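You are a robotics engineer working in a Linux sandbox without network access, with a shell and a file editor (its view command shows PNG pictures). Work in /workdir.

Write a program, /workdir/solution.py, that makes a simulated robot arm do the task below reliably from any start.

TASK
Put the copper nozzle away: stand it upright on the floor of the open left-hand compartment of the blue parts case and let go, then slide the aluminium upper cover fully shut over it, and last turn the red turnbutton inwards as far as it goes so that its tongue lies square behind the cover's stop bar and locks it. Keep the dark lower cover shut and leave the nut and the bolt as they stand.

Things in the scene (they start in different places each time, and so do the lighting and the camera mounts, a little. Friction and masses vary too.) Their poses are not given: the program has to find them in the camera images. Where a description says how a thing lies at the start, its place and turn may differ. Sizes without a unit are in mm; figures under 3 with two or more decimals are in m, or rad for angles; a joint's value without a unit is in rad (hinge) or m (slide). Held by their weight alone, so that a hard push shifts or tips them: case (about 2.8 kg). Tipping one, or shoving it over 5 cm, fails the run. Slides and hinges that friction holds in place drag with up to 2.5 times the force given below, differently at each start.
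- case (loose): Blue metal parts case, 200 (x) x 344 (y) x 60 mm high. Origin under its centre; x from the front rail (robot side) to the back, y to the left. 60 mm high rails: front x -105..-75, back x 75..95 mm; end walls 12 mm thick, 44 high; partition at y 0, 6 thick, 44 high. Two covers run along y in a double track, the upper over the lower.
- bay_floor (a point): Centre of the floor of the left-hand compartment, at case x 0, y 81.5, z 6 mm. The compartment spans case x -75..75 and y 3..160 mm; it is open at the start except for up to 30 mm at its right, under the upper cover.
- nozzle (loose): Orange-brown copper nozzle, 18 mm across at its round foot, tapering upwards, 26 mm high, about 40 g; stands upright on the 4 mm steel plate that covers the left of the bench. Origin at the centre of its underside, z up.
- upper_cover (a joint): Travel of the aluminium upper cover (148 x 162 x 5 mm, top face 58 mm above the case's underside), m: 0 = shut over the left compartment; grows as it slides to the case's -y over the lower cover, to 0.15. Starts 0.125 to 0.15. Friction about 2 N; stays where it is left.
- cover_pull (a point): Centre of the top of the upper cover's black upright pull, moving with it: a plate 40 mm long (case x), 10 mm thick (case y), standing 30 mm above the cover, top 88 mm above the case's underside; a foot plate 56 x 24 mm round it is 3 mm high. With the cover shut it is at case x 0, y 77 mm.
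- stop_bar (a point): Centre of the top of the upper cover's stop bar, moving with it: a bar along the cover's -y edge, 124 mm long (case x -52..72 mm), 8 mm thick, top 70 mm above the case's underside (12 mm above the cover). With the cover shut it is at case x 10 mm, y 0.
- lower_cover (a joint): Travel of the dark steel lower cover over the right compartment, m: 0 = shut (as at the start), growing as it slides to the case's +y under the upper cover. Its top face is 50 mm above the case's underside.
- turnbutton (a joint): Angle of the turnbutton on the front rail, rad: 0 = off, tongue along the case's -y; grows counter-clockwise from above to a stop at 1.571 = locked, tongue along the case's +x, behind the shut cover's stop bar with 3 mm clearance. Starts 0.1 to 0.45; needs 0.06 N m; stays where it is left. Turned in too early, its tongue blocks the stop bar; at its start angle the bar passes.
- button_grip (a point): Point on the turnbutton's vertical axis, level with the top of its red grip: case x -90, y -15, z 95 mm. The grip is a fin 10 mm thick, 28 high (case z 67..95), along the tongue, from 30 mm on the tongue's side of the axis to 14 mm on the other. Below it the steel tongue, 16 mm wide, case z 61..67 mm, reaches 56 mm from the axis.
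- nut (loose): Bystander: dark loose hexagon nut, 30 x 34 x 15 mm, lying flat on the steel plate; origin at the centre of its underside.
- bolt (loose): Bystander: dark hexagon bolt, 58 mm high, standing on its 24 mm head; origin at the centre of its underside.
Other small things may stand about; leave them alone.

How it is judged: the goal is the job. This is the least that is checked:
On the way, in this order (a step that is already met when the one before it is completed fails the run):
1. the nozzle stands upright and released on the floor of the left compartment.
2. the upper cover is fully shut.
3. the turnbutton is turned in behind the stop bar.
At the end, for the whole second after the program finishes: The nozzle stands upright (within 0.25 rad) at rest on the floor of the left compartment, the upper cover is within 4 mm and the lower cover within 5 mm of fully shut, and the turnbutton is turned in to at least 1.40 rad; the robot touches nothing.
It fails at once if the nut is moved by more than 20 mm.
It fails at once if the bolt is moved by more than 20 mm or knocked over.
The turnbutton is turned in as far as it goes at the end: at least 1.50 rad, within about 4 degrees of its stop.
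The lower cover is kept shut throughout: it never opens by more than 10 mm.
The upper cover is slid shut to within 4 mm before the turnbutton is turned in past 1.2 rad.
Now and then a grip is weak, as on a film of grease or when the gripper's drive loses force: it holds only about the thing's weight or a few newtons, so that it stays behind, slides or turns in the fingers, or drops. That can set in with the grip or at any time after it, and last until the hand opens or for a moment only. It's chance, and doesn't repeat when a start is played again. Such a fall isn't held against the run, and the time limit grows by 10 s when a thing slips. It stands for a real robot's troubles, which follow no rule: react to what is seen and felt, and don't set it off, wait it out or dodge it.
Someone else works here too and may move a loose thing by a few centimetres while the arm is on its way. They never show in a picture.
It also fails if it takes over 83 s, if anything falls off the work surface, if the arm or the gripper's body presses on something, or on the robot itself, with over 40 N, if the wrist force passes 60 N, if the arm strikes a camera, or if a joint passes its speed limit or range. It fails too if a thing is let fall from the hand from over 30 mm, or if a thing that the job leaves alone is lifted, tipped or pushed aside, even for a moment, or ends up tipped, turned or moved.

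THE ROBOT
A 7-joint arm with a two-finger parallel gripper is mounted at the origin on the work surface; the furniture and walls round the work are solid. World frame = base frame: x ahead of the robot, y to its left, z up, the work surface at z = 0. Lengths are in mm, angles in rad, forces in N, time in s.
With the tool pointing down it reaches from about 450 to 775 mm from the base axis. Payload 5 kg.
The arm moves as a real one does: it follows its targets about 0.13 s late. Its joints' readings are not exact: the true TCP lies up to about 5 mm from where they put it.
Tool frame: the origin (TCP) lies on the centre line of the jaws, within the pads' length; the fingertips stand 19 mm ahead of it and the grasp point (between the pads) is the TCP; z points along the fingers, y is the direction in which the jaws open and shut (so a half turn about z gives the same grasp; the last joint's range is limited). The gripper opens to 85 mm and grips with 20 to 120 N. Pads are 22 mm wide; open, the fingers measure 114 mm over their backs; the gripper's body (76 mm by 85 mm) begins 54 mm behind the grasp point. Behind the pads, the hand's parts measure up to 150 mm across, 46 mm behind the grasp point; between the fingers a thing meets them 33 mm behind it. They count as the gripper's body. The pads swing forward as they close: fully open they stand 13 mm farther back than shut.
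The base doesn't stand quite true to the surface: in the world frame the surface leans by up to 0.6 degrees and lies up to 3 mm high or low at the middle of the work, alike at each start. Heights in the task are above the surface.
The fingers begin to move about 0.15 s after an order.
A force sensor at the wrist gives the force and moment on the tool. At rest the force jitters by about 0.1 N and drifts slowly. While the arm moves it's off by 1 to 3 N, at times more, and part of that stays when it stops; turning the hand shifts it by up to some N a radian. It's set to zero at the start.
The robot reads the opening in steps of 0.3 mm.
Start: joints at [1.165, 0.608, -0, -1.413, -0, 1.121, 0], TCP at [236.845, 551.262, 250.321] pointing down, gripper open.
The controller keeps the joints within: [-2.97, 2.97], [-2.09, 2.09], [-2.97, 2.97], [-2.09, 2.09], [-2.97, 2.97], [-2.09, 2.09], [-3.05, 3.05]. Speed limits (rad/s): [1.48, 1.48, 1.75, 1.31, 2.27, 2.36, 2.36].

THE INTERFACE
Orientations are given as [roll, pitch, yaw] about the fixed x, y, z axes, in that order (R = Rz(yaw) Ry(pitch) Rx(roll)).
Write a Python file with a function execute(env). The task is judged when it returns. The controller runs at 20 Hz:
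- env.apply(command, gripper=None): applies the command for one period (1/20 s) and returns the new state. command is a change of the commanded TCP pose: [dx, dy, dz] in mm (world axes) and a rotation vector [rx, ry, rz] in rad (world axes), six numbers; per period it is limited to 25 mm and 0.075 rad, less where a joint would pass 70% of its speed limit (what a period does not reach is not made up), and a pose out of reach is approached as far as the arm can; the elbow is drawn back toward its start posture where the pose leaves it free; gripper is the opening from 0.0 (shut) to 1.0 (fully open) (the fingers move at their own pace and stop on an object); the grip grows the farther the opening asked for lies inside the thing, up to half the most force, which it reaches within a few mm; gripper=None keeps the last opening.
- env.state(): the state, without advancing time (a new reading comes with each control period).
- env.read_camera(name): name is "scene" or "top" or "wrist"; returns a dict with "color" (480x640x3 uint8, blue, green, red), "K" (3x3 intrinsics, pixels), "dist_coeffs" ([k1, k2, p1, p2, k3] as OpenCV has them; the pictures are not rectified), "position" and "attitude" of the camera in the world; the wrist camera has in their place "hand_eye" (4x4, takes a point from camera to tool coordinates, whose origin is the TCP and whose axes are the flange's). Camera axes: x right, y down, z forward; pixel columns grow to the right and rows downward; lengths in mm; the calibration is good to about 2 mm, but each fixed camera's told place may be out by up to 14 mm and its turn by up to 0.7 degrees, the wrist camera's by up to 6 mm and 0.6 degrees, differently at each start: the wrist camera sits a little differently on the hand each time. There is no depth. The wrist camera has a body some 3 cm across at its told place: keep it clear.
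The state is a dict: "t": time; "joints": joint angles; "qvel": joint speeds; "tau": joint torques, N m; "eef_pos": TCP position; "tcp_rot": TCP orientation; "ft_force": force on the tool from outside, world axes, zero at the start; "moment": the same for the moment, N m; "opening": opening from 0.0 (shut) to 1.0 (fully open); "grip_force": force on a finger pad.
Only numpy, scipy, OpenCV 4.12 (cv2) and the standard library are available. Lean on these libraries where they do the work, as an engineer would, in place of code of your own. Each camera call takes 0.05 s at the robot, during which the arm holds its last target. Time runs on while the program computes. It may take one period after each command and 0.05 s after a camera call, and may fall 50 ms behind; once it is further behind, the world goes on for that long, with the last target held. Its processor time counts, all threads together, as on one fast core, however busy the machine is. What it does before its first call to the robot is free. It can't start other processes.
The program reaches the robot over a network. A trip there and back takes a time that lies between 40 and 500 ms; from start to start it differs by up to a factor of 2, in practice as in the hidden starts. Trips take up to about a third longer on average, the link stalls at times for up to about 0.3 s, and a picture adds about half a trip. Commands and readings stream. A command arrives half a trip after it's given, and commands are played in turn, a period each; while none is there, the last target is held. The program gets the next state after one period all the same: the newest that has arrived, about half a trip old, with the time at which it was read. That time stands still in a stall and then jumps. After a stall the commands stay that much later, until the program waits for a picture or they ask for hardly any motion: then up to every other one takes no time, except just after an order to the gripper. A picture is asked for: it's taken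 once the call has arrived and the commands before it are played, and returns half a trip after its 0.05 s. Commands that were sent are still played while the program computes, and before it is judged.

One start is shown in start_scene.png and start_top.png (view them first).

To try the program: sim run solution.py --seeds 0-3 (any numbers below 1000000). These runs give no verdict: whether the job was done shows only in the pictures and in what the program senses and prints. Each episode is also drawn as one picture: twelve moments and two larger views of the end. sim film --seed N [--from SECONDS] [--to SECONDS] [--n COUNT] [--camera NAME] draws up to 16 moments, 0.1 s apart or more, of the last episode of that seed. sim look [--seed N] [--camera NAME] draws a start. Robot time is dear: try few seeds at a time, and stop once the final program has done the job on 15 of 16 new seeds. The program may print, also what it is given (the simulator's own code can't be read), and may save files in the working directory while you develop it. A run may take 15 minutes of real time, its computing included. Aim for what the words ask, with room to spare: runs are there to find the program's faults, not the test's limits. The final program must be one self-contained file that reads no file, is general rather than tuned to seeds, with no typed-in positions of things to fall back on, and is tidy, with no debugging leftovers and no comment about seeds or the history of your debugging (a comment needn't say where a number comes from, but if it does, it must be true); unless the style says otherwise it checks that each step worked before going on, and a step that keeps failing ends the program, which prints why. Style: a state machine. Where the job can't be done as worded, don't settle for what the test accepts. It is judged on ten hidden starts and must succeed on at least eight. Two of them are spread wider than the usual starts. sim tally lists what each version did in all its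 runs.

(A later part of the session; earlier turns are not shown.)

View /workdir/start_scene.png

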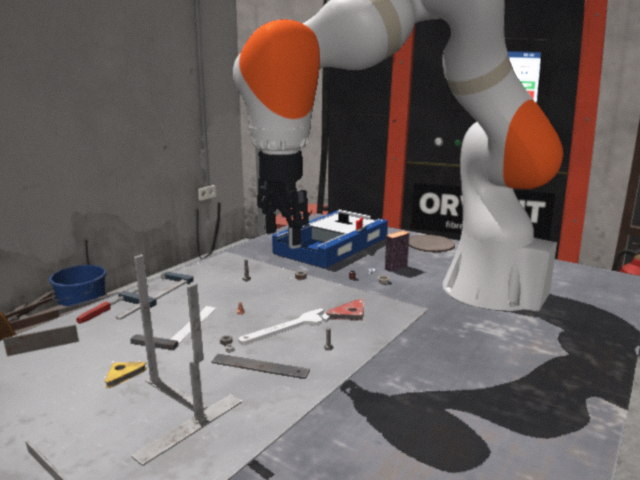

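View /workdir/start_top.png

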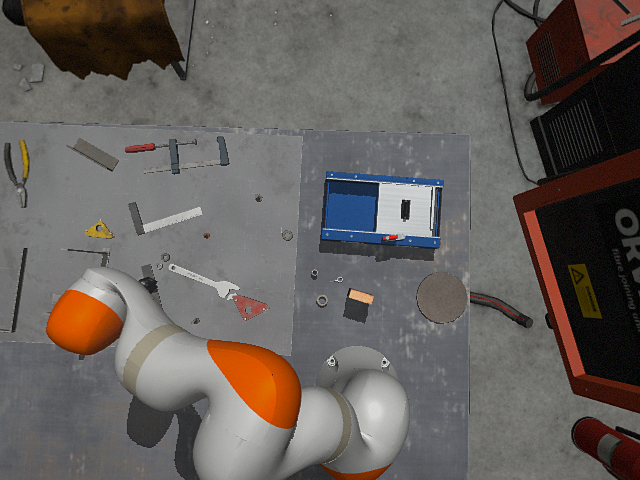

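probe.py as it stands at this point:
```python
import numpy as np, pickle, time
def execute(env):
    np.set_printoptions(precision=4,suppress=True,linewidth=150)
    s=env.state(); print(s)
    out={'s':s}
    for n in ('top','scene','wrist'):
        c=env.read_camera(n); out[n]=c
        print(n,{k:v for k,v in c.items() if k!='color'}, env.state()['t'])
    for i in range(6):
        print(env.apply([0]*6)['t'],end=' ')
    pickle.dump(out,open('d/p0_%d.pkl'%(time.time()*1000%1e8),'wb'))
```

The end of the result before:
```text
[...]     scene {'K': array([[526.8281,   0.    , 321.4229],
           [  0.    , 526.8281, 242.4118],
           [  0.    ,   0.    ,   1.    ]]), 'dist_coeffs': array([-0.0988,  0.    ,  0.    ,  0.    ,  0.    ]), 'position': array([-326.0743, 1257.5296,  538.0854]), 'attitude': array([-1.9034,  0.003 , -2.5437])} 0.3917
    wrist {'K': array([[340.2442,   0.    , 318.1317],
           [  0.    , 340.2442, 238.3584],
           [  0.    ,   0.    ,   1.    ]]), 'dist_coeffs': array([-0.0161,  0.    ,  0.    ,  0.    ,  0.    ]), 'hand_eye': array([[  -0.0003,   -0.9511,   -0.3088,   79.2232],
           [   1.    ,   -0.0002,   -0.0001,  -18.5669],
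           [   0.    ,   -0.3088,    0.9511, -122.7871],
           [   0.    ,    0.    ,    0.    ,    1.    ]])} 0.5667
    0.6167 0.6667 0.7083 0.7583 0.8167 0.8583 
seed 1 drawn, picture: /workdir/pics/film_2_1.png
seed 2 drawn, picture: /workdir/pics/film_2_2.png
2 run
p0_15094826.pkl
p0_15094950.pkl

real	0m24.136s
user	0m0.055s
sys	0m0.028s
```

```bash
cd /workdir; cat > t1.py <<'E'
import cv2,numpy as np,pickle,glob
from scipy.spatial.transform import Rotation as Ro
np.set_printoptions(precision=1,suppress=True)
P=[pickle.load(open(f,'rb')) for f in sorted(glob.glob('d/p0*'))]
def back(c,uv,z):
    n=cv2.undistortPoints(np.array(uv,float).reshape(-1,1,2),c['K'],c['dist_coeffs']).reshape(-1,2)
    d=np.c_[n,np.ones(len(n))]@Ro.from_euler('xyz',c['attitude']).as_matrix().T
    return c['position']+d*((z-c['position'][2])/d[:,2])[:,None]
print(back(P[0]['top'],[[286,240],[224,224],[285,199],[300,130],[297,355],[470,128],[105,258],[365,295]],10),back(P[0]['top'],[[405,204],[392,180]],70))
print(back(P[1]['top'],[[286,179],[229,222],[286,255]],10),back(P[1]['top'],[[380,226],[380,198]],70))
c0=P[0]['top']
print(back(c0,[[387,237],[207,236],[383,210]],60))
cv2.imwrite('m.png',np.vstack([cv2.resize(p['top']['color'][120:320,180:480],None,fx=4,fy=4,interpolation=cv2.INTER_CUBIC) for p in P]))
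E
python3 t1.py
```

View /workdir/m.png

```text
[[ 417.9  249.3   10. ]
 [ 469.   432.7   10. ]
 [ 540.3  250.6   10. ]
 [ 748.4  202.5   10. ]
 [  81.3  221.9   10. ]
 [ 744.8 -309.    10. ]
 [ 374.8  784.8   10. ]
 [ 251.5   19.2   10. ]] [[511.3 -96.7  70. ]
 [581.2 -61.5  70. ]]
[[638.8 244.7  10. ]
 [511.2 422.1  10. ]
 [404.9 250.3  10. ]] [[478.4 -31.9  70. ]
 [561.2 -35.3  70. ]]
[[418.3 -43.9  60. ]
 [431.  471.9  60. ]
 [496.3 -34.5  60. ]]
```

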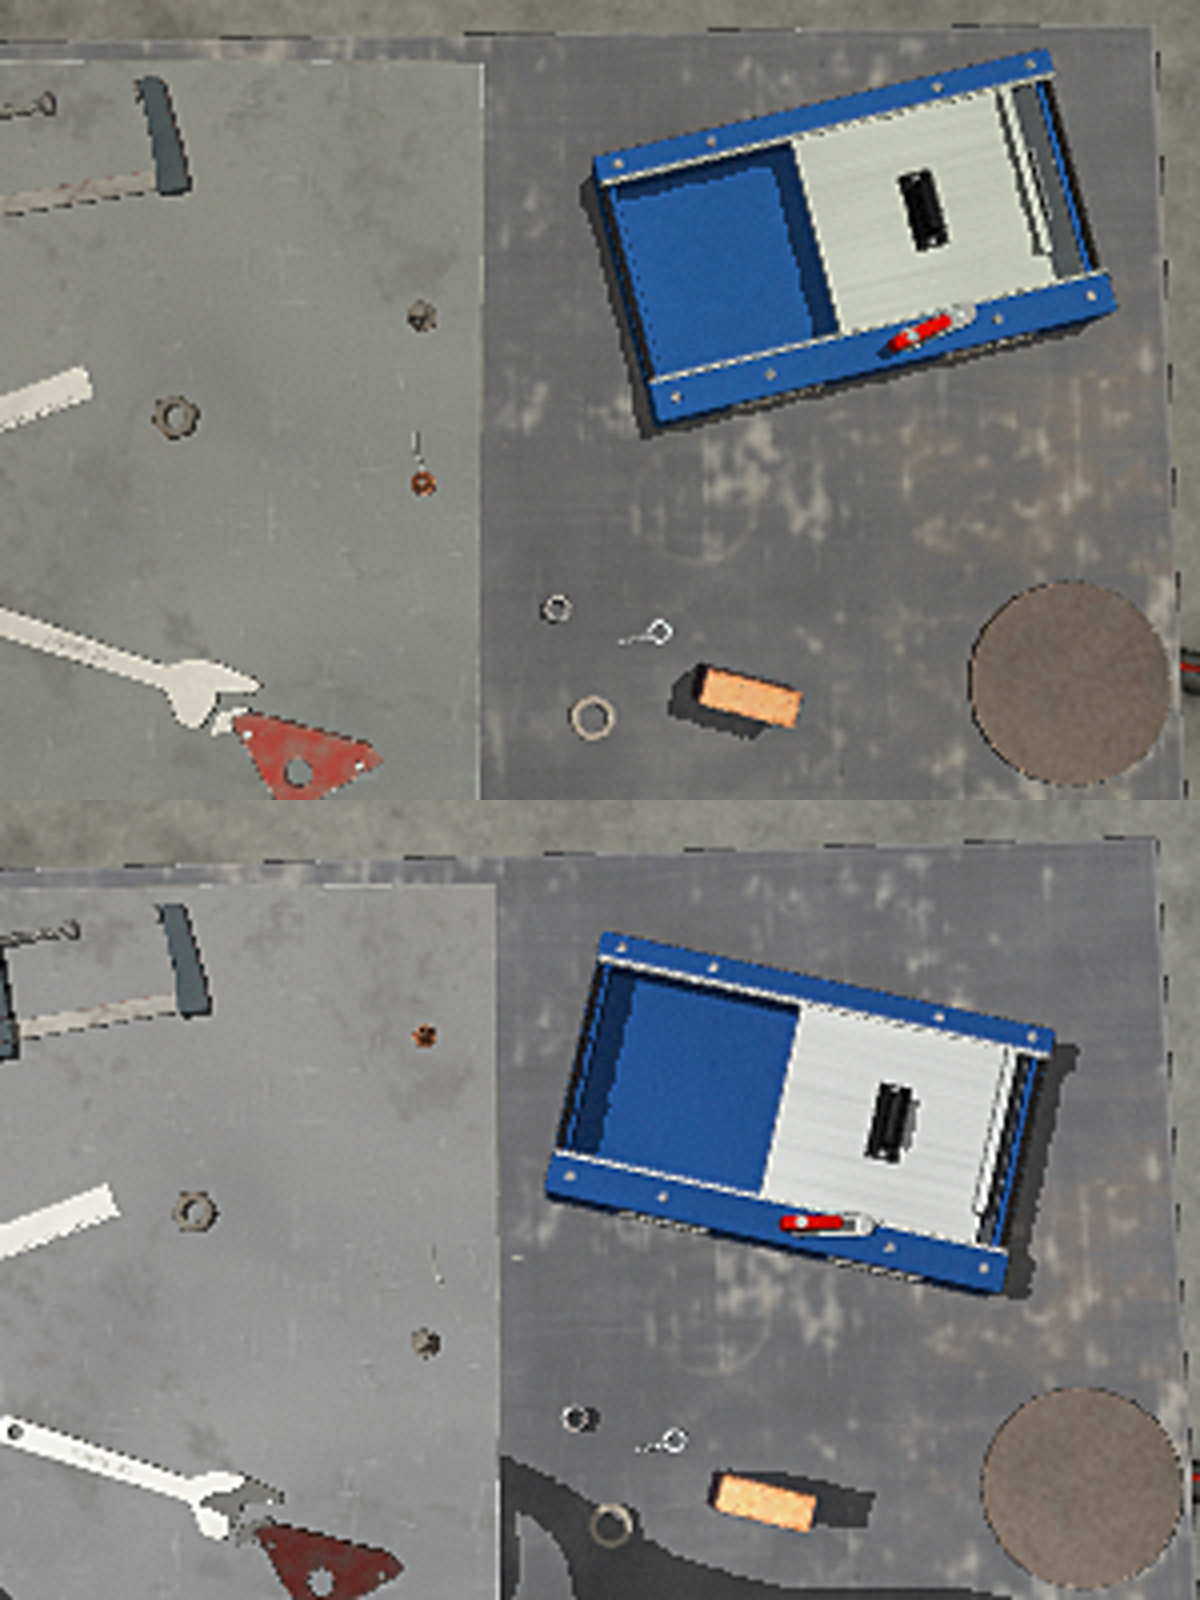

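```bash
cd /workdir; cat > lib0.py <<'E'
import numpy as np, cv2, pickle, time
from scipy.spatial.transform import Rotation as Ro
DT=.05
def down(yaw): return Ro.from_euler('xyz',[np.pi,0,yaw])
def back(c,uv,z):
    n=cv2.undistortPoints(np.array(uv,float).reshape(-1,1,2),c['K'],c['dist_coeffs']).reshape(-1,2)
    d=np.c_[n,np.ones(len(n))]@Ro.from_euler('xyz',c['attitude']).as_matrix().T
    return c['position']+d*((z-c['position'][2])/d[:,2])[:,None]
def armq(p,R):
    w=p-280.3*R.as_matrix()[:,2]-[0,0,360]
    r=np.hypot(w[0],w[1]); d=np.linalg.norm(w)
    q4=np.arccos(np.clip((d*d-420**2-400**2)/(2*420*400),-1,1))
    q2=np.arctan2(r,w[2])-np.arctan2(400*np.sin(q4),420+400*np.cos(q4))
    return np.array([np.arctan2(w[1],w[0]),q2,q4])
class Arm:
    def __init__(s,env):
        s.env=env; s.s=env.state(); s.p=s.s['eef_pos'].copy(); s.R=Ro.from_euler('xyz',s.s['tcp_rot']); s.log=[]; s.pics=[]
    def step(s,p=None,R=None,g=None):
        p=s.p if p is None else p; R=s.R if R is None else R
        s.s=s.env.apply(np.r_[p-s.p,(R*s.R.inv()).as_rotvec()],g); s.p=np.array(p,float); s.R=R
        s.log.append((s.p,s.s))
    def hold(s,t,g=None):
        for i in range(int(round(t/DT))): s.step(g=g); g=None
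    def move(s,p,R=None,v=300,g=None):
        R=s.R if R is None else R; p=np.array(p,float); p0=s.p; R0=s.R; rv=(R*R0.inv()).as_rotvec()
        u=np.linspace(0,1,21); q=np.array([armq(p0+(p-p0)*a,Ro.from_rotvec(rv*a)*R0) for a in u])
        dq=np.abs(np.diff(q,axis=0)).max(0)*20
        T=max(np.linalg.norm(p-p0)/v,(np.linalg.norm(rv)+dq[0])/1.4,(dq/(.62*np.array([1.48,1.48,1.31]))).max())
        n=max(int(np.ceil(T*1.5/DT)),6)
        for i in range(1,n+1):
            a=i/n; a=a*a*(3-2*a); s.step(p0+(p-p0)*a,Ro.from_rotvec(rv*a)*R0,g); g=None
    def pic(s,tag,name='wrist',w=.4):
        s.hold(w); c=s.env.read_camera(name); s.s=s.env.state(); c['s']=s.s; c['tag']=tag; c['cmd']=s.p; s.pics.append(c)
        print(tag,round(s.s['t'],2),s.p,s.s['eef_pos']-s.p,s.s['ft_force'],s.s['opening'])
        return c
def coarse(c):
    hsv=cv2.cvtColor(c['color'],cv2.COLOR_BGR2HSV)
    m=cv2.inRange(hsv,(100,130,50),(120,255,255)); m=cv2.morphologyEx(m,cv2.MORPH_CLOSE,np.ones((5,5)))
    n,l,st,ce=cv2.connectedComponentsWithStats(m); k=1+np.argmax(st[1:,4])
    w=back(c,np.argwhere(l==k)[:,::-1],55)[:,:2].astype(np.float32)
    (cx,cy),(a,b),ang=cv2.minAreaRect(w); ang=np.radians(ang+(90 if a>b else 0)); ang=(ang+np.pi/2)%np.pi-np.pi/2
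    m=cv2.inRange(hsv,(3,90,50),(20,255,255)); n,l,st,ce=cv2.connectedComponentsWithStats(m)
    W=back(c,ce,15); cand=[(st[i,4],W[i]) for i in range(1,n) if 6<st[i,4]<70 and 350<W[i,0]<740 and 200<W[i,1]<560]
    print(cx,cy,a,b,ang,cand)
    return np.array([cx,cy]),ang,max(cand,key=lambda x:x[0])[1]
E
cp lib0.py probe.py; cat >> probe.py <<'E'
def execute(env):
    np.set_printoptions(precision=2,suppress=True,linewidth=150)
    a=Arm(env); c=a.pic('top','top',0); a.pic('start',w=0)
    cc,ang,nz=coarse(c)
    a.move([nz[0],nz[1],150],down(0.3)); a.pic('n150')
    a.move([nz[0],nz[1],75]); a.pic('n75')
    a.hold(.8,g=.5); a.pic('n75h'); a.hold(.8,g=0); a.pic('n75c')
    a.move([nz[0]-40,nz[1],40])
    a.hold(.5); f0=a.s['ft_force']
    while a.p[2]>10:
        a.step(a.p-[0,0,.25])
        if a.s['ft_force'][2]-f0[2]>4: break
    a.pic('touch')
    a.move(a.p+[0,0,130],g=1)
    R=Ro.from_euler('z',ang)
    def C(x,y,z): return np.r_[cc,0]+R.apply([x+5,y,z])
    a.move(C(0,0,220),down(ang)); a.pic('c220')
    a.move(C(0,90,130)); a.pic('bay130')
    a.move(C(0,-60,140)); a.pic('pull140')
    a.move(C(-90,-15,140),down(ang-1.3)); a.pic('btn140')
    a.move(C(-90,-15,140),down(ang)); a.pic('btn140b')
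    a.pic('top2','top',0);a.pic('sc','scene',0)
    pickle.dump((a.pics,a.log),open('d/p1_%d.pkl'%(time.time()*1000%1e9),'wb'))
E
time sim run probe.py --seeds 2-3; ls d
```

```text
seed 2: ran (22.84 s)
  peaks (forces smoothed over 0.04 s; joint_speed as a share of its limit): {'wrist_N': 44.52, 'joint_speed': 0.5}; upsets: ['nozzle was moved 19 mm at 2.3 s']
  printed:
    top 0.23 [236.84 551.26 250.32] [-0.  0. -0.] [-0.07 -0.03 -0.12] 1.001592505854801
    start 0.39 [236.84 551.26 250.32] [0.01 0.   0.  ] [0.08 0.01 0.05] 1.001592505854801
    564.2337646484375 -35.37013244628906 345.79931640625 205.5496063232422 -0.2513016062562201 [(np.int32(22), array([638.02, 245.41,  15.  ]))]
    n150 3.59 [638.02 245.41 150.  ] [ 0.   -0.01 -0.  ] [ 0.21 -0.65  0.17] 1.001592505854801
    n75 4.57 [638.02 245.41  75.  ] [ 0.   -0.01  0.01] [ 0.48 -0.14  0.41] 1.001592505854801
    n75h 5.95 [638.02 245.41  75.  ] [ 0.02 -0.01  0.01] [ 0.43 -0.06  0.5 ] 0.5007962529274005
    n75c 7.33 [638.02 245.41  75.  ] [ 0.01 -0.01  0.  ] [ 0.56 -0.13  0.5 ] 0.0
    touch 11.5 [598.02 245.41  26.25] [0.12 0.02 1.18] [-13.25  -6.31  42.2 ] 0.0
    c220 14.23 [569.08 -36.61 220.  ] [ 0.01 -0.    0.  ] [-0.2  -0.17 -0.19] 1.001592505854801
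    bay130 15.47 [591.46  50.56 130.  ] [ 0.   -0.    0.01] [-0.42 -0.36  0.22] 1.001592505854801
    pull140 16.98 [554.16 -94.73 140.  ] [-0.01 -0.04  0.  ] [-0.38 -0.28 -0.3 ] 1.001592505854801
    btn140 19.18 [478.17 -28.76 140.  ] [ 0.   -0.01  0.  ] [-0.55  0.41 -0.12] 1.001592505854801
    btn140b 21.18 [478.17 -28.76 140.  ] [ 0. -0. -0.] [-0.36 -0.13  0.02] 1.001592505854801
    top2 21.33 [478.17 -28.76 140.  ] [ 0.01 -0.    0.  ] [-0.37 -0.22  0.02] 1.001592505854801
    sc 21.51 [478.17 -28.76 140.  ] [0.   0.01 0.  ] [-0.34 -0.23 -0.25] 1.001592505854801
seed 3: ran (22.05 s)
  peaks (forces smoothed over 0.04 s; joint_speed as a share of its limit): {'wrist_N': 44.85, 'joint_speed': 0.49}; upsets: ['nozzle was moved 25 mm at 0.7 s']
  printed:
    top 0.08 [236.84 551.26 250.32] [ 0. -0.  0.] [-0.01 -0.1   0.06] 1.001592505854801
    start 0.21 [236.84 551.26 250.32] [ 0.01 -0.01  0.  ] [-0.12  0.03  0.13] 1.001592505854801
    542.8050537109375 -39.328399658203125 203.04617309570312 345.88641357421875 0.023183474757033862 [(np.int32(25), array([435.1 , 468.57,  15.  ]))]
    n150 2.08 [435.1  468.57 150.  ] [ 0.01 -0.01 -0.  ] [ 0.09 -0.55 -0.66] 1.001592505854801
    n75 3.02 [435.1  468.57  75.  ] [-0.   -0.01  0.01] [ 0.11 -0.88 -0.47] 1.001592505854801
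    n75h 4.34 [435.1  468.57  75.  ] [ 0. -0. -0.] [ 0.06 -0.66 -0.27] 0.5007962529274005
    n75c 5.66 [435.1  468.57  75.  ] [0.01 0.   0.01] [ 0.02 -0.7  -0.35] 0.0
    touch 9.95 [395.1  468.57  25.25] [0.07 0.11 1.07] [ -9.07 -10.22  42.52] 0.0
    c220 13.87 [547.8  -39.21 220.  ] [ 0.01 -0.01  0.  ] [ 0.12 -0.07 -0.66] 1.001592505854801
    bay130 15.26 [545.72  50.76 130.  ] [ 0.   -0.03 -0.  ] [-0.27 -0.62 -0.42] 1.001592505854801
    pull140 16.57 [549.19 -99.2  140.  ] [ 0. -0. -0.] [-0.13 -0.48 -0.41] 1.001592505854801
    btn140 18.58 [458.18 -56.29 140.  ] [ 0.   -0.01 -0.  ] [ 0.45 -1.25 -0.55] 1.001592505854801
    btn140b 20.5 [458.18 -56.29 140.  ] [-0.   -0.01  0.  ] [-0.37 -0.59 -0.62] 1.001592505854801
    top2 20.62 [458.18 -56.29 140.  ] [ 0.01 -0.    0.  ] [-0.3  -0.67 -0.78] 1.001592505854801
    sc 20.73 [458.18 -56.29 140.  ] [ 0. -0.  0.] [-0.5  -0.68 -0.5 ] 1.001592505854801
seed 2 drawn, picture: /workdir/pics/film_4_2.png
seed 3 drawn, picture: /workdir/pics/film_4_3.png
2 run
p0_15094826.pkl
p0_15094950.pkl
p1_215237651.pkl
p1_215240564.pkl

real	1m1.362s
user	0m0.078s
sys	0m0.017s
```

```bash
cd /workdir; cat > t2.py <<'E'
import cv2,numpy as np,pickle,glob
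np.set_printoptions(precision=2,suppress=True,linewidth=150)
for k,f in enumerate(sorted(glob.glob('d/p1*'))):
    P,L=pickle.load(open(f,'rb'))
    ims=[p['color'] for p in P[1:13]]
    cv2.imwrite(f'm{k}.png',np.vstack([np.hstack(ims[i:i+3]) for i in (0,3,6,9)]))
    i=[j for j,(p,s) in enumerate(L) if s['ft_force'][2]>4][0]
    for p,s in L[i-3:i+10]: print(round(s['t'],3),p[2].round(2),s['eef_pos'][2].round(2),s['ft_force'])
E
python3 t2.py
```

View /workdir/m0.png

View /workdir/m1.png

```text
9.267 26.0 27.19 [-0.38 -0.34 -0.37]
9.308 25.75 26.97 [-0.41 -0.3  -0.34]
9.367 25.5 26.68 [-0.71 -0.4   1.62]
9.408 25.25 26.59 [-2.43 -2.43 10.96]
9.458 25.25 26.51 [-4.12 -4.28 18.5 ]
9.517 25.25 26.44 [-5.79 -6.26 27.18]
9.567 25.25 26.39 [-7.18 -8.04 34.88]
9.608 25.25 26.34 [-8.28 -9.04 38.82]
9.658 25.25 26.33 [-8.6  -9.56 40.89]
9.717 25.25 26.33 [-8.86 -9.84 41.91]
9.758 25.25 26.32 [-8.93 -9.99 42.23]
9.817 25.25 26.32 [ -8.87 -10.06  42.31]
10.0 27.44 26.32 [ -8.94 -10.34  42.3 ]
10.775 27.0 28.34 [ 0.13 -0.29 -0.03]
10.825 26.75 28.09 [-0.03 -0.6  -0.17]
10.883 26.5 27.81 [-0.68 -0.88  2.14]
10.933 26.25 27.71 [-3.35 -1.91 11.21]
10.975 26.25 27.65 [-4.84 -2.68 17.17]
11.025 26.25 27.6 [-7.1  -3.51 24.01]
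11.083 26.25 27.52 [-9.53 -4.57 31.81]
11.125 26.25 27.47 [-11.13  -5.15  37.02]
11.183 26.25 27.44 [-12.3   -5.6   40.26]
11.233 26.25 27.44 [-13.    -5.64  41.22]
11.267 26.25 27.44 [-12.88  -5.97  41.62]
11.333 26.25 27.43 [-13.16  -5.66  41.81]
11.55 28.44 27.42 [-12.97  -6.35  42.27]
```

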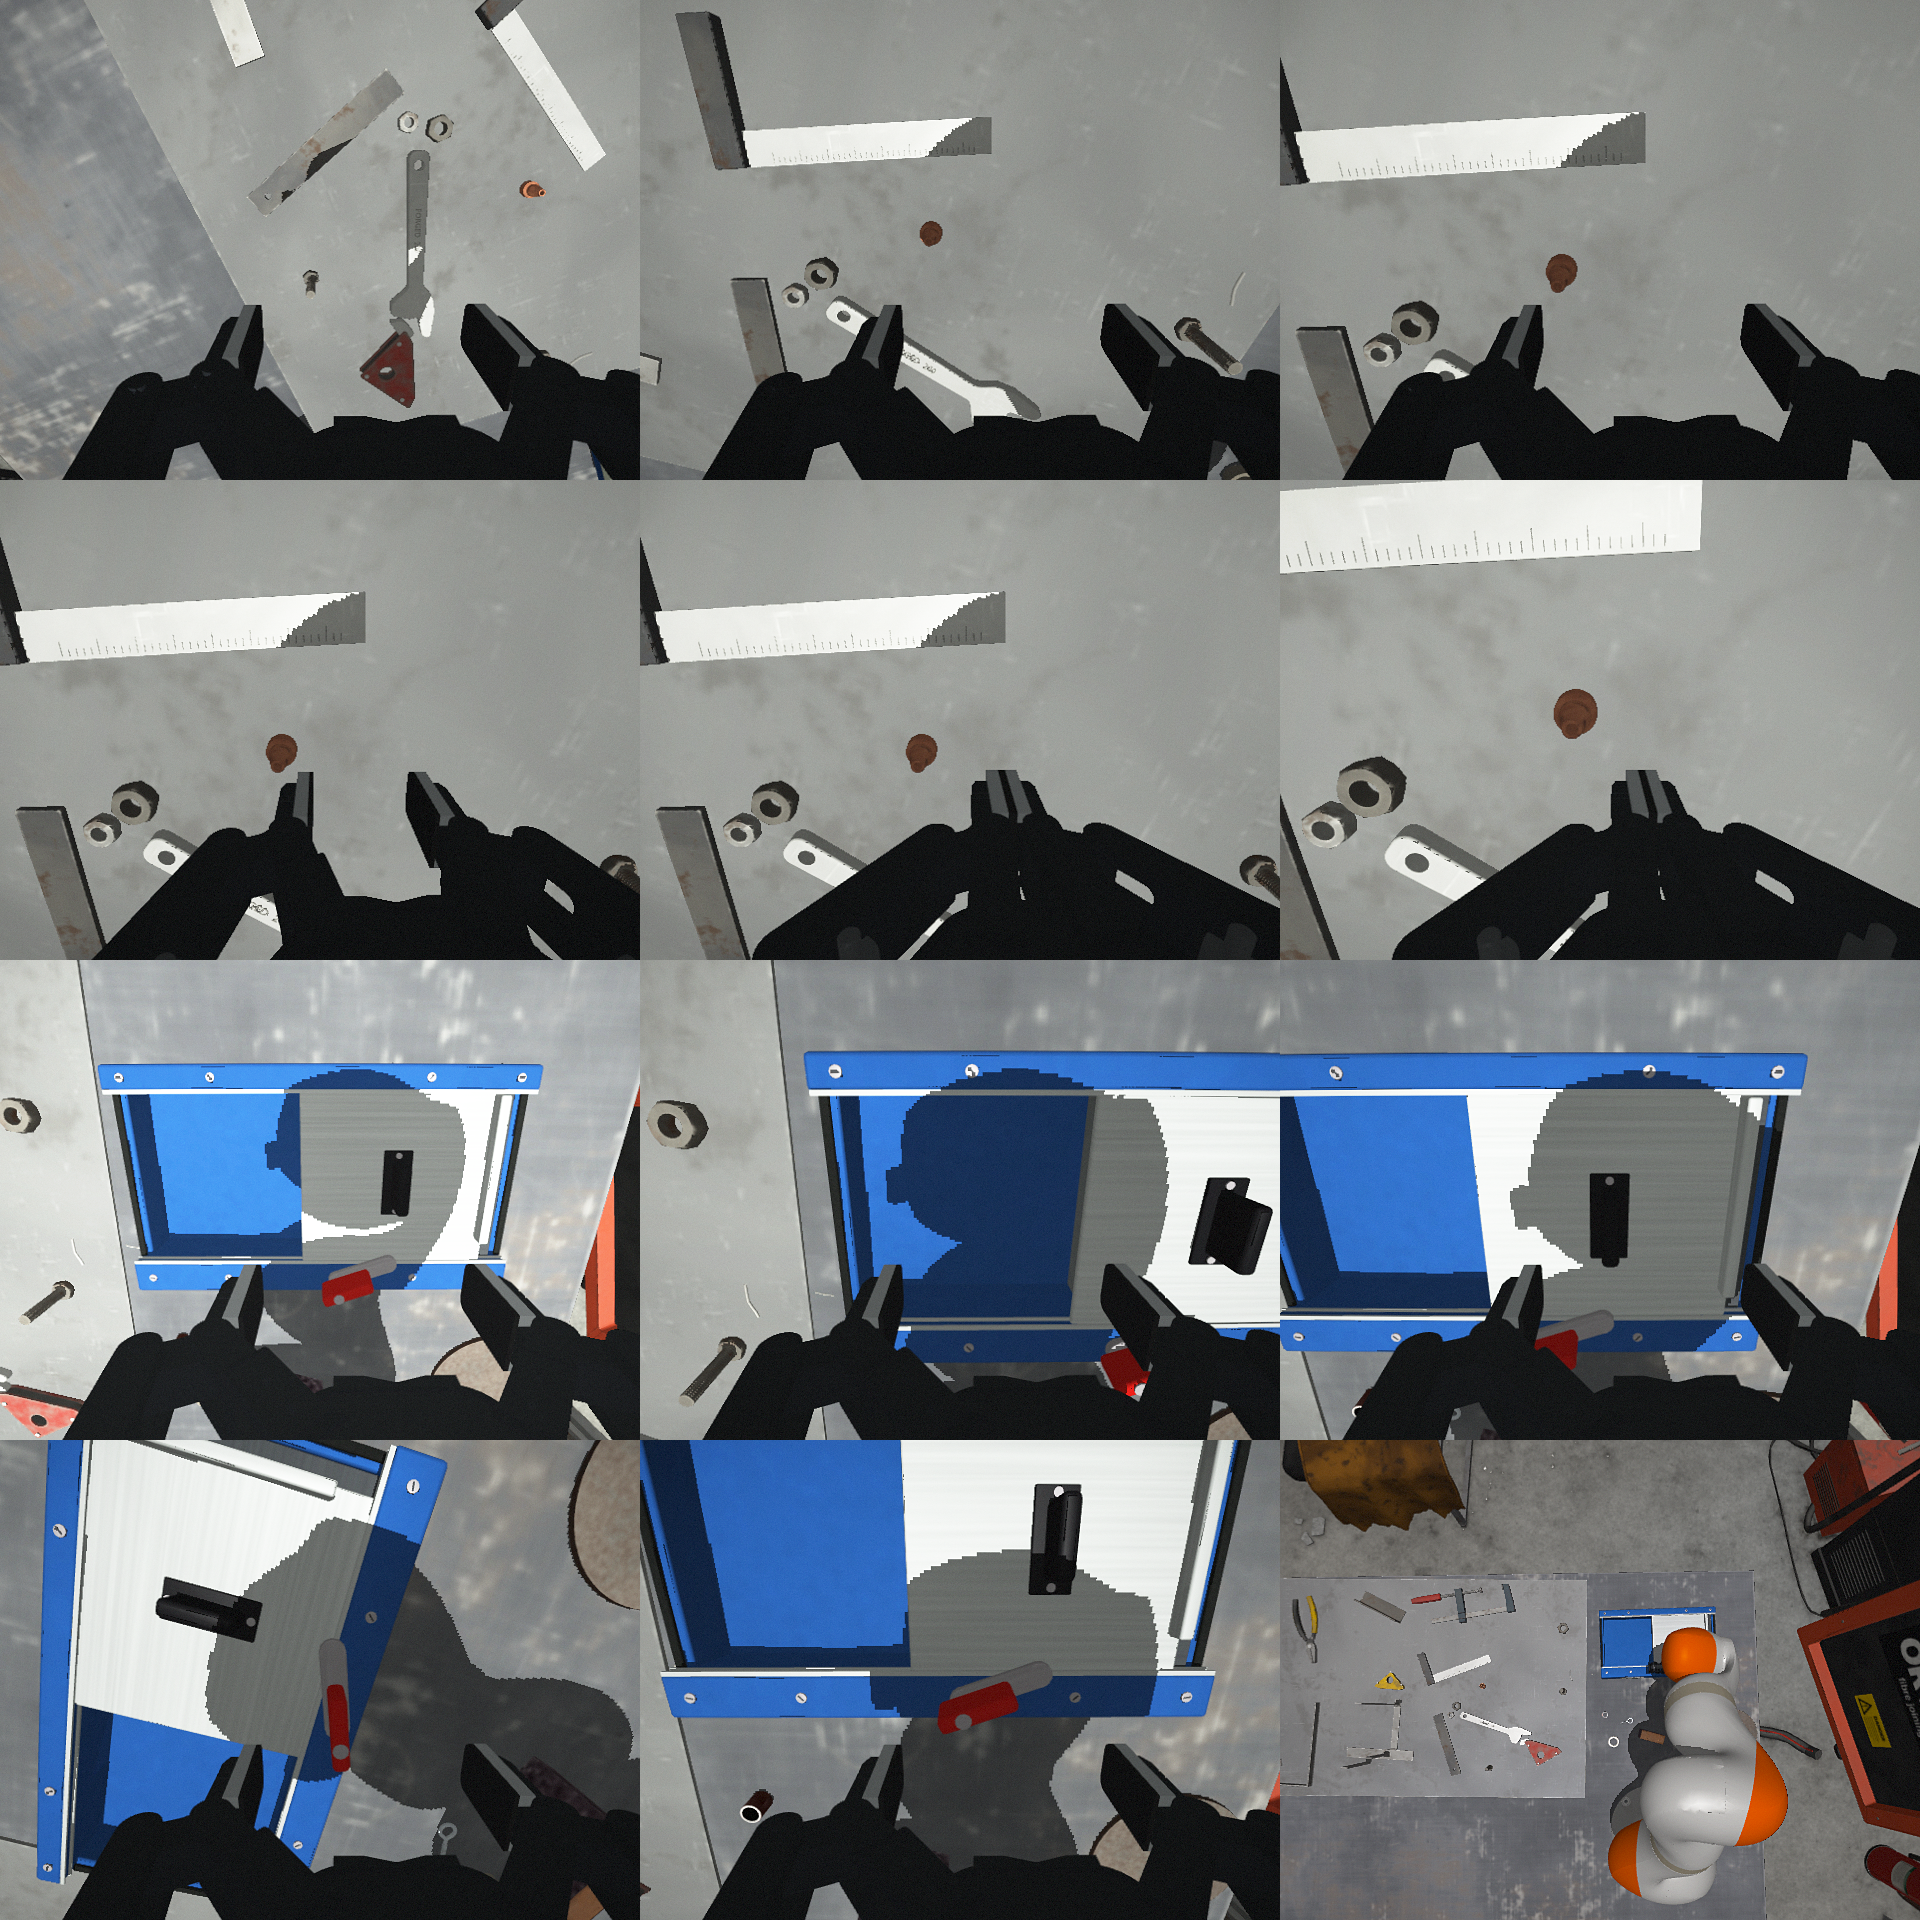

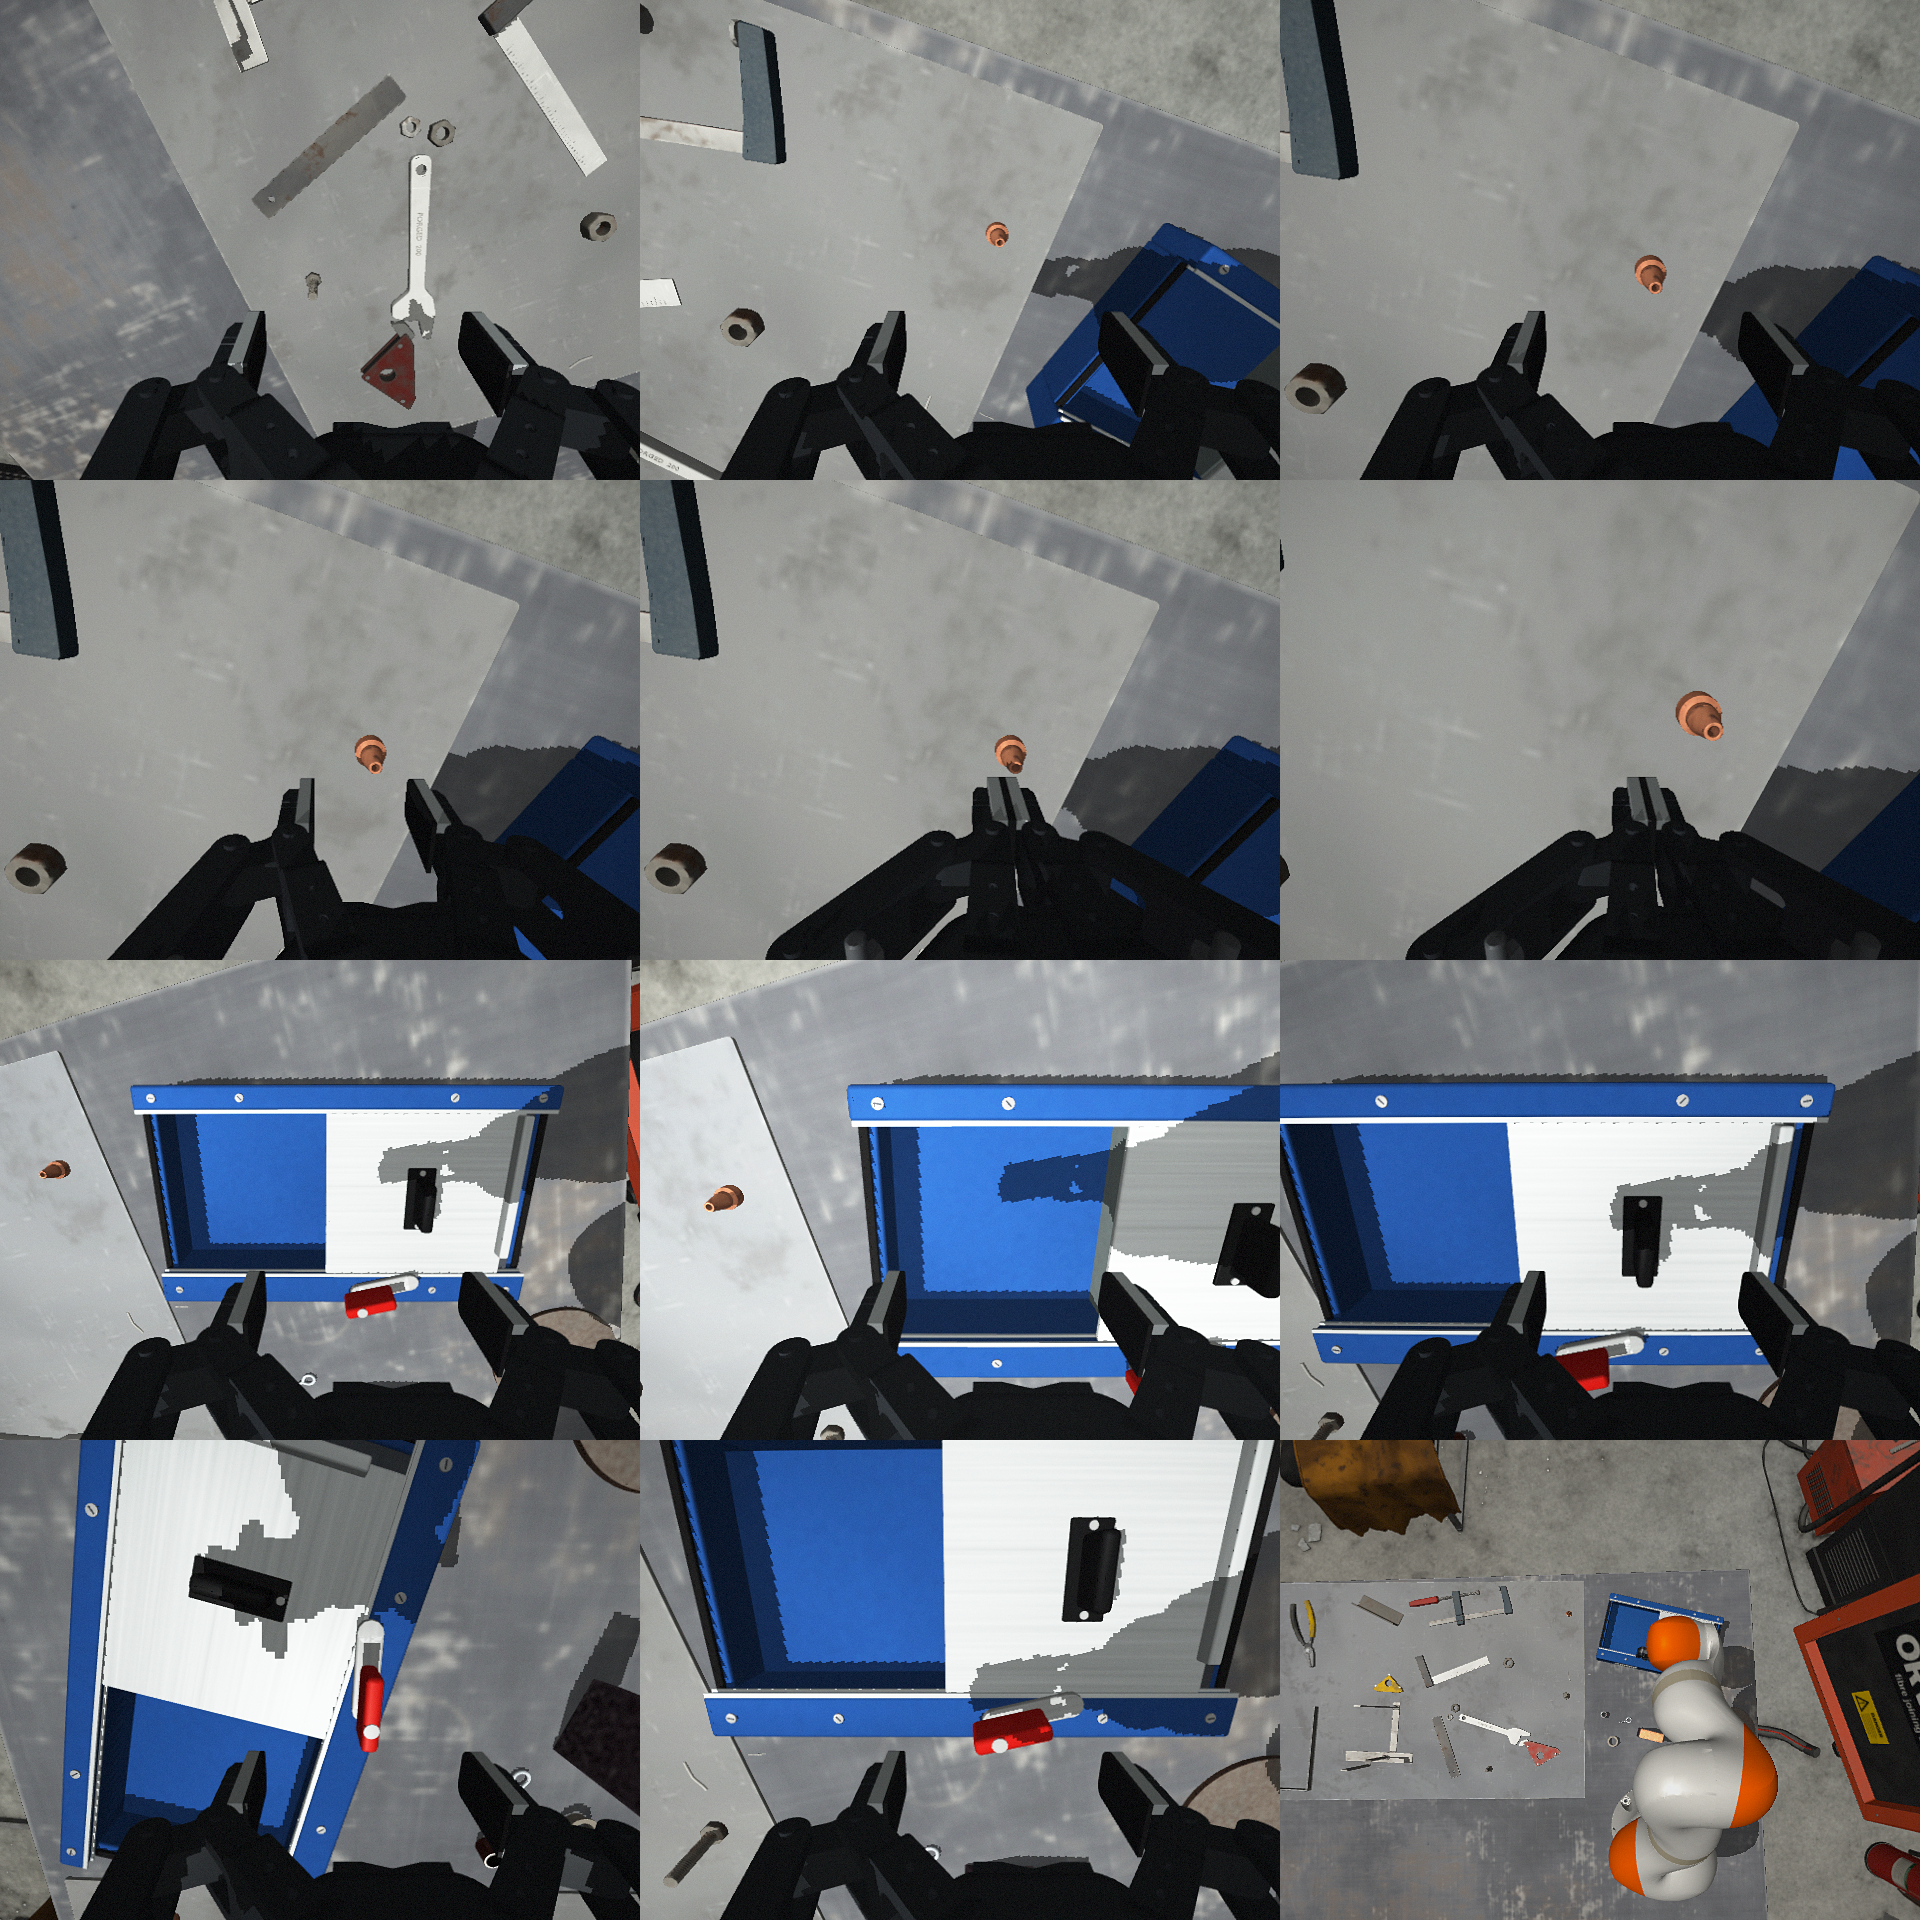

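```bash
cd /workdir; cat > t3.py <<'E'
import cv2,numpy as np,pickle,glob
D=[pickle.load(open(f,'rb'))[0] for f in sorted(glob.glob('d/p1*'))]
def crop(im,u,v,h=40,s=6,g=1): return cv2.resize(((im[v-h:v+h,u-h:u+h]/255)**g*255).astype(np.uint8),None,fx=s,fy=s,interpolation=cv2.INTER_NEAREST)
r1=[crop(D[1][6]['color'],420,235),crop(D[1][8]['color'],85,237),crop(D[0][6]['color'],295,235),crop(D[0][1]['color'],532,190)]
r2=[crop(D[k][i]['color'],u,v,g=.5) for k,i,u,v in[(0,3,245,330),(0,3,480,330),(1,3,245,330),(1,3,480,330)]]
r3=[crop(D[k][i]['color'],u,v,g=.5) for k,i,u,v in[(0,4,300,315),(0,4,420,315),(1,5,360,315),(0,10,340,290)]]
cv2.imwrite('m.png',np.vstack([np.hstack(r1),np.hstack(r2),np.hstack(r3)]))
for im,u,v in [(D[1][6],420,235),(D[0][6],295,235)]:
    h=cv2.cvtColor(im['color'],cv2.COLOR_BGR2HSV)[v-12:v+12,u-12:u+12].reshape(-1,3); print(np.percentile(h,[1,10,50,90,99],axis=0))
for k in (0,1):
    h=cv2.cvtColor(D[k][11]['color'],cv2.COLOR_BGR2HSV)[278:282,345:360].reshape(-1,3); print(np.percentile(h,[10,50,90],axis=0))
    print(D[k][3]['color'][300:316,240:268,1])
E
python3 t3.py
```

View /workdir/m.png

```text
[[  8.   125.75  76.5 ]
 [  9.   135.   112.5 ]
 [ 10.   141.   155.  ]
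 [ 11.   146.   168.  ]
 [ 12.   152.   240.25]]
[[  6.   120.    66.75]
 [  8.   129.    81.  ]
 [ 10.   137.    93.  ]
 [ 11.   145.   100.  ]
 [ 12.   152.   105.25]]
[[  0.   10.9  52. ]
 [ 82.   36.5  63.5]
 [120.  223.2 103. ]]
[[145 147 146 148 147 148 145 144 151 145 144 148 147 147 145 146 150 144
  145 146 149 146 146 145 147 145 145 146]
 [147 145 148 148 146 145 147 148 145 142 149 145 150 150 144 149 146 146
  150 148 143 145 146 145 145 143 144 142]
 [145 146 144 146 143 144 146 144 150 144 146 148 146 142 151 149 151 152
  147 148 148 142 147 145 145 140 140 136]
 [143 146 144 149 151 151 148 148 144 151 148 148 149 147 153 153 148 152
  152 151 148 150 147 146 143 145 147 139]
 [149 149 148 144 135 136 136 141 139 135 137 138 142 138 138 138 140 138
  141 141 144 141 147 148 142 144 141 140]
 [144 145 149 121  63  68  68  66  64  68  71  65  63  64  67  61  10   7
   10   3  18  88 149 142 141 148 135 139]
 [148 152 136  84  73  76  66  75  77  70  73  71  73  75  72  60  10  12
    0  12   0  77 154 146 145 145 139 148]
 [145 152 135  70  70  70  69  75  71  70  68  71  69  74  68  40   9  11
   11  14   0  74 153 147 146 142 141 142]
 [148 149 126  67  74  74  75  77  73  73  74  73  72  70  60  21  14  12
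    6  12   6  75 152 145 147 145 142 145]
 [149 137  76  71  68  70  74  74  75  76  72  75  71  74  49   5  14  18
   20  11   9  67 145 147 145 144 144 143]
 [150 124  69  72  74  77  72  70  72  74  76  74  75  70  45   8  16  20
   14  14  12  28  96 147 148 140 144 147]
 [137  74  71  69  76  74  72  75  73  71  76  69  71  62  17  12  14  19
    6  11  11  25  98 153 144 144 146 146]
 [135  63  68  69  72  73  72  68  73  73  70  73  66  42  12  15  13  17
    0  21   5  27  95 144 143 145 143 147]
 [126  68  72  70  75  72  75  75  65  72  73  75  71  28  18  12   9  12
   12  10   7  17  78 151 144 148 149 142]
 [ 73  68  73  76  71  70  76  74  69  70  72  74  60  18  15  14  17  12
   16  12  11  13  84 149 146 147 148 148]
 [ 70  75  72  71  71  71  72  69  74  72  74  70  39  14  13   3  18  16
    9  21  11  14  84 152 145 144 145 153]]
[[  0.   28.   75.9]
 [  1.  231.   81. ]
 [ 72.5 255.  162.3]]
[[151 154 144 151 150 152 152 156 150 152 155 155 157 157 160 163 156 154
  148 148 147 150 141 144 145 142 145 149]
 [150 153 148 152 150 148 151 152 152 153 152 148 154 155 158 157 152 154
  156 147 145 147 148 147 147 141 147 146]
 [152 156 151 149 151 152 150 152 148 145 147 149 149 155 151 155 156 151
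  150 150 149 144 142 146 146 146 147 149]
 [159 153 154 153 152 148 153 154 150 148 151 149 149 150 156 154 150 148
  151 143 146 149 148 148 146 149 146 151]
 [154 156 154 153 155 155 150 150 147 148 152 150 154 151 149 149 148 151
  152 147 149 148 146 145 146 154 144 147]
 [154 154 152 156 154 152 150 151 154 153 148 152 148 151 151 150 147 150
  149 148 151 147 150 151 147 148 150 149]
 [150 152 154 144 155 153 150 149 149 150 155 151 150 153 149 145 153 149
  149 149 146 147 150 150 146 150 147 148]
 [151 153 150 155 152 150 150 152 150 150 151 149 151 145 144 152 152 146
  152 150 151 149 150 150 148 150 142 147]
 [155 157 150 149 146 153 152 153 152 155 147 151 150 149 152 153 147 148
  150 155 151 151 153 151 151 150 147 145]
 [149 153 151 149 150 151 155 154 154 156 155 151 152 155 155 150 157 155
  152 150 155 150 156 154 154 153 152 154]
 [153 159 152 152 155 153 156 152 136 141 137 142 143 142 137 145 137 143
  140 138 143 141 138 137 145 154 148 148]
 [154 150 152 153 149 157 154 134  52  57  52  56  53  52  51  54  58  55
   56  46   0   1   0   0  70 155 154 153]
 [148 153 150 152 152 149 149 130  75  82  84  81  81  82  83  85  84  86
   84  45   7   7   5   0  78 160 151 151]
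 [151 153 154 151 154 156 142  87  82  88  83  81  81  82  86  87  85  82
   71  20  17  12  14   0  73 148 150 152]
 [153 155 150 150 154 153 130  73  82  81  83  85  84  84  84  86  86  83
   68  14  13  16  12   3  23  94 154 150]
 [151 151 154 151 153 138  83  78  82  83  81  84  82  83  81  80  80  82
   48  12  14  12   8  11  14  87 156 151]]
```

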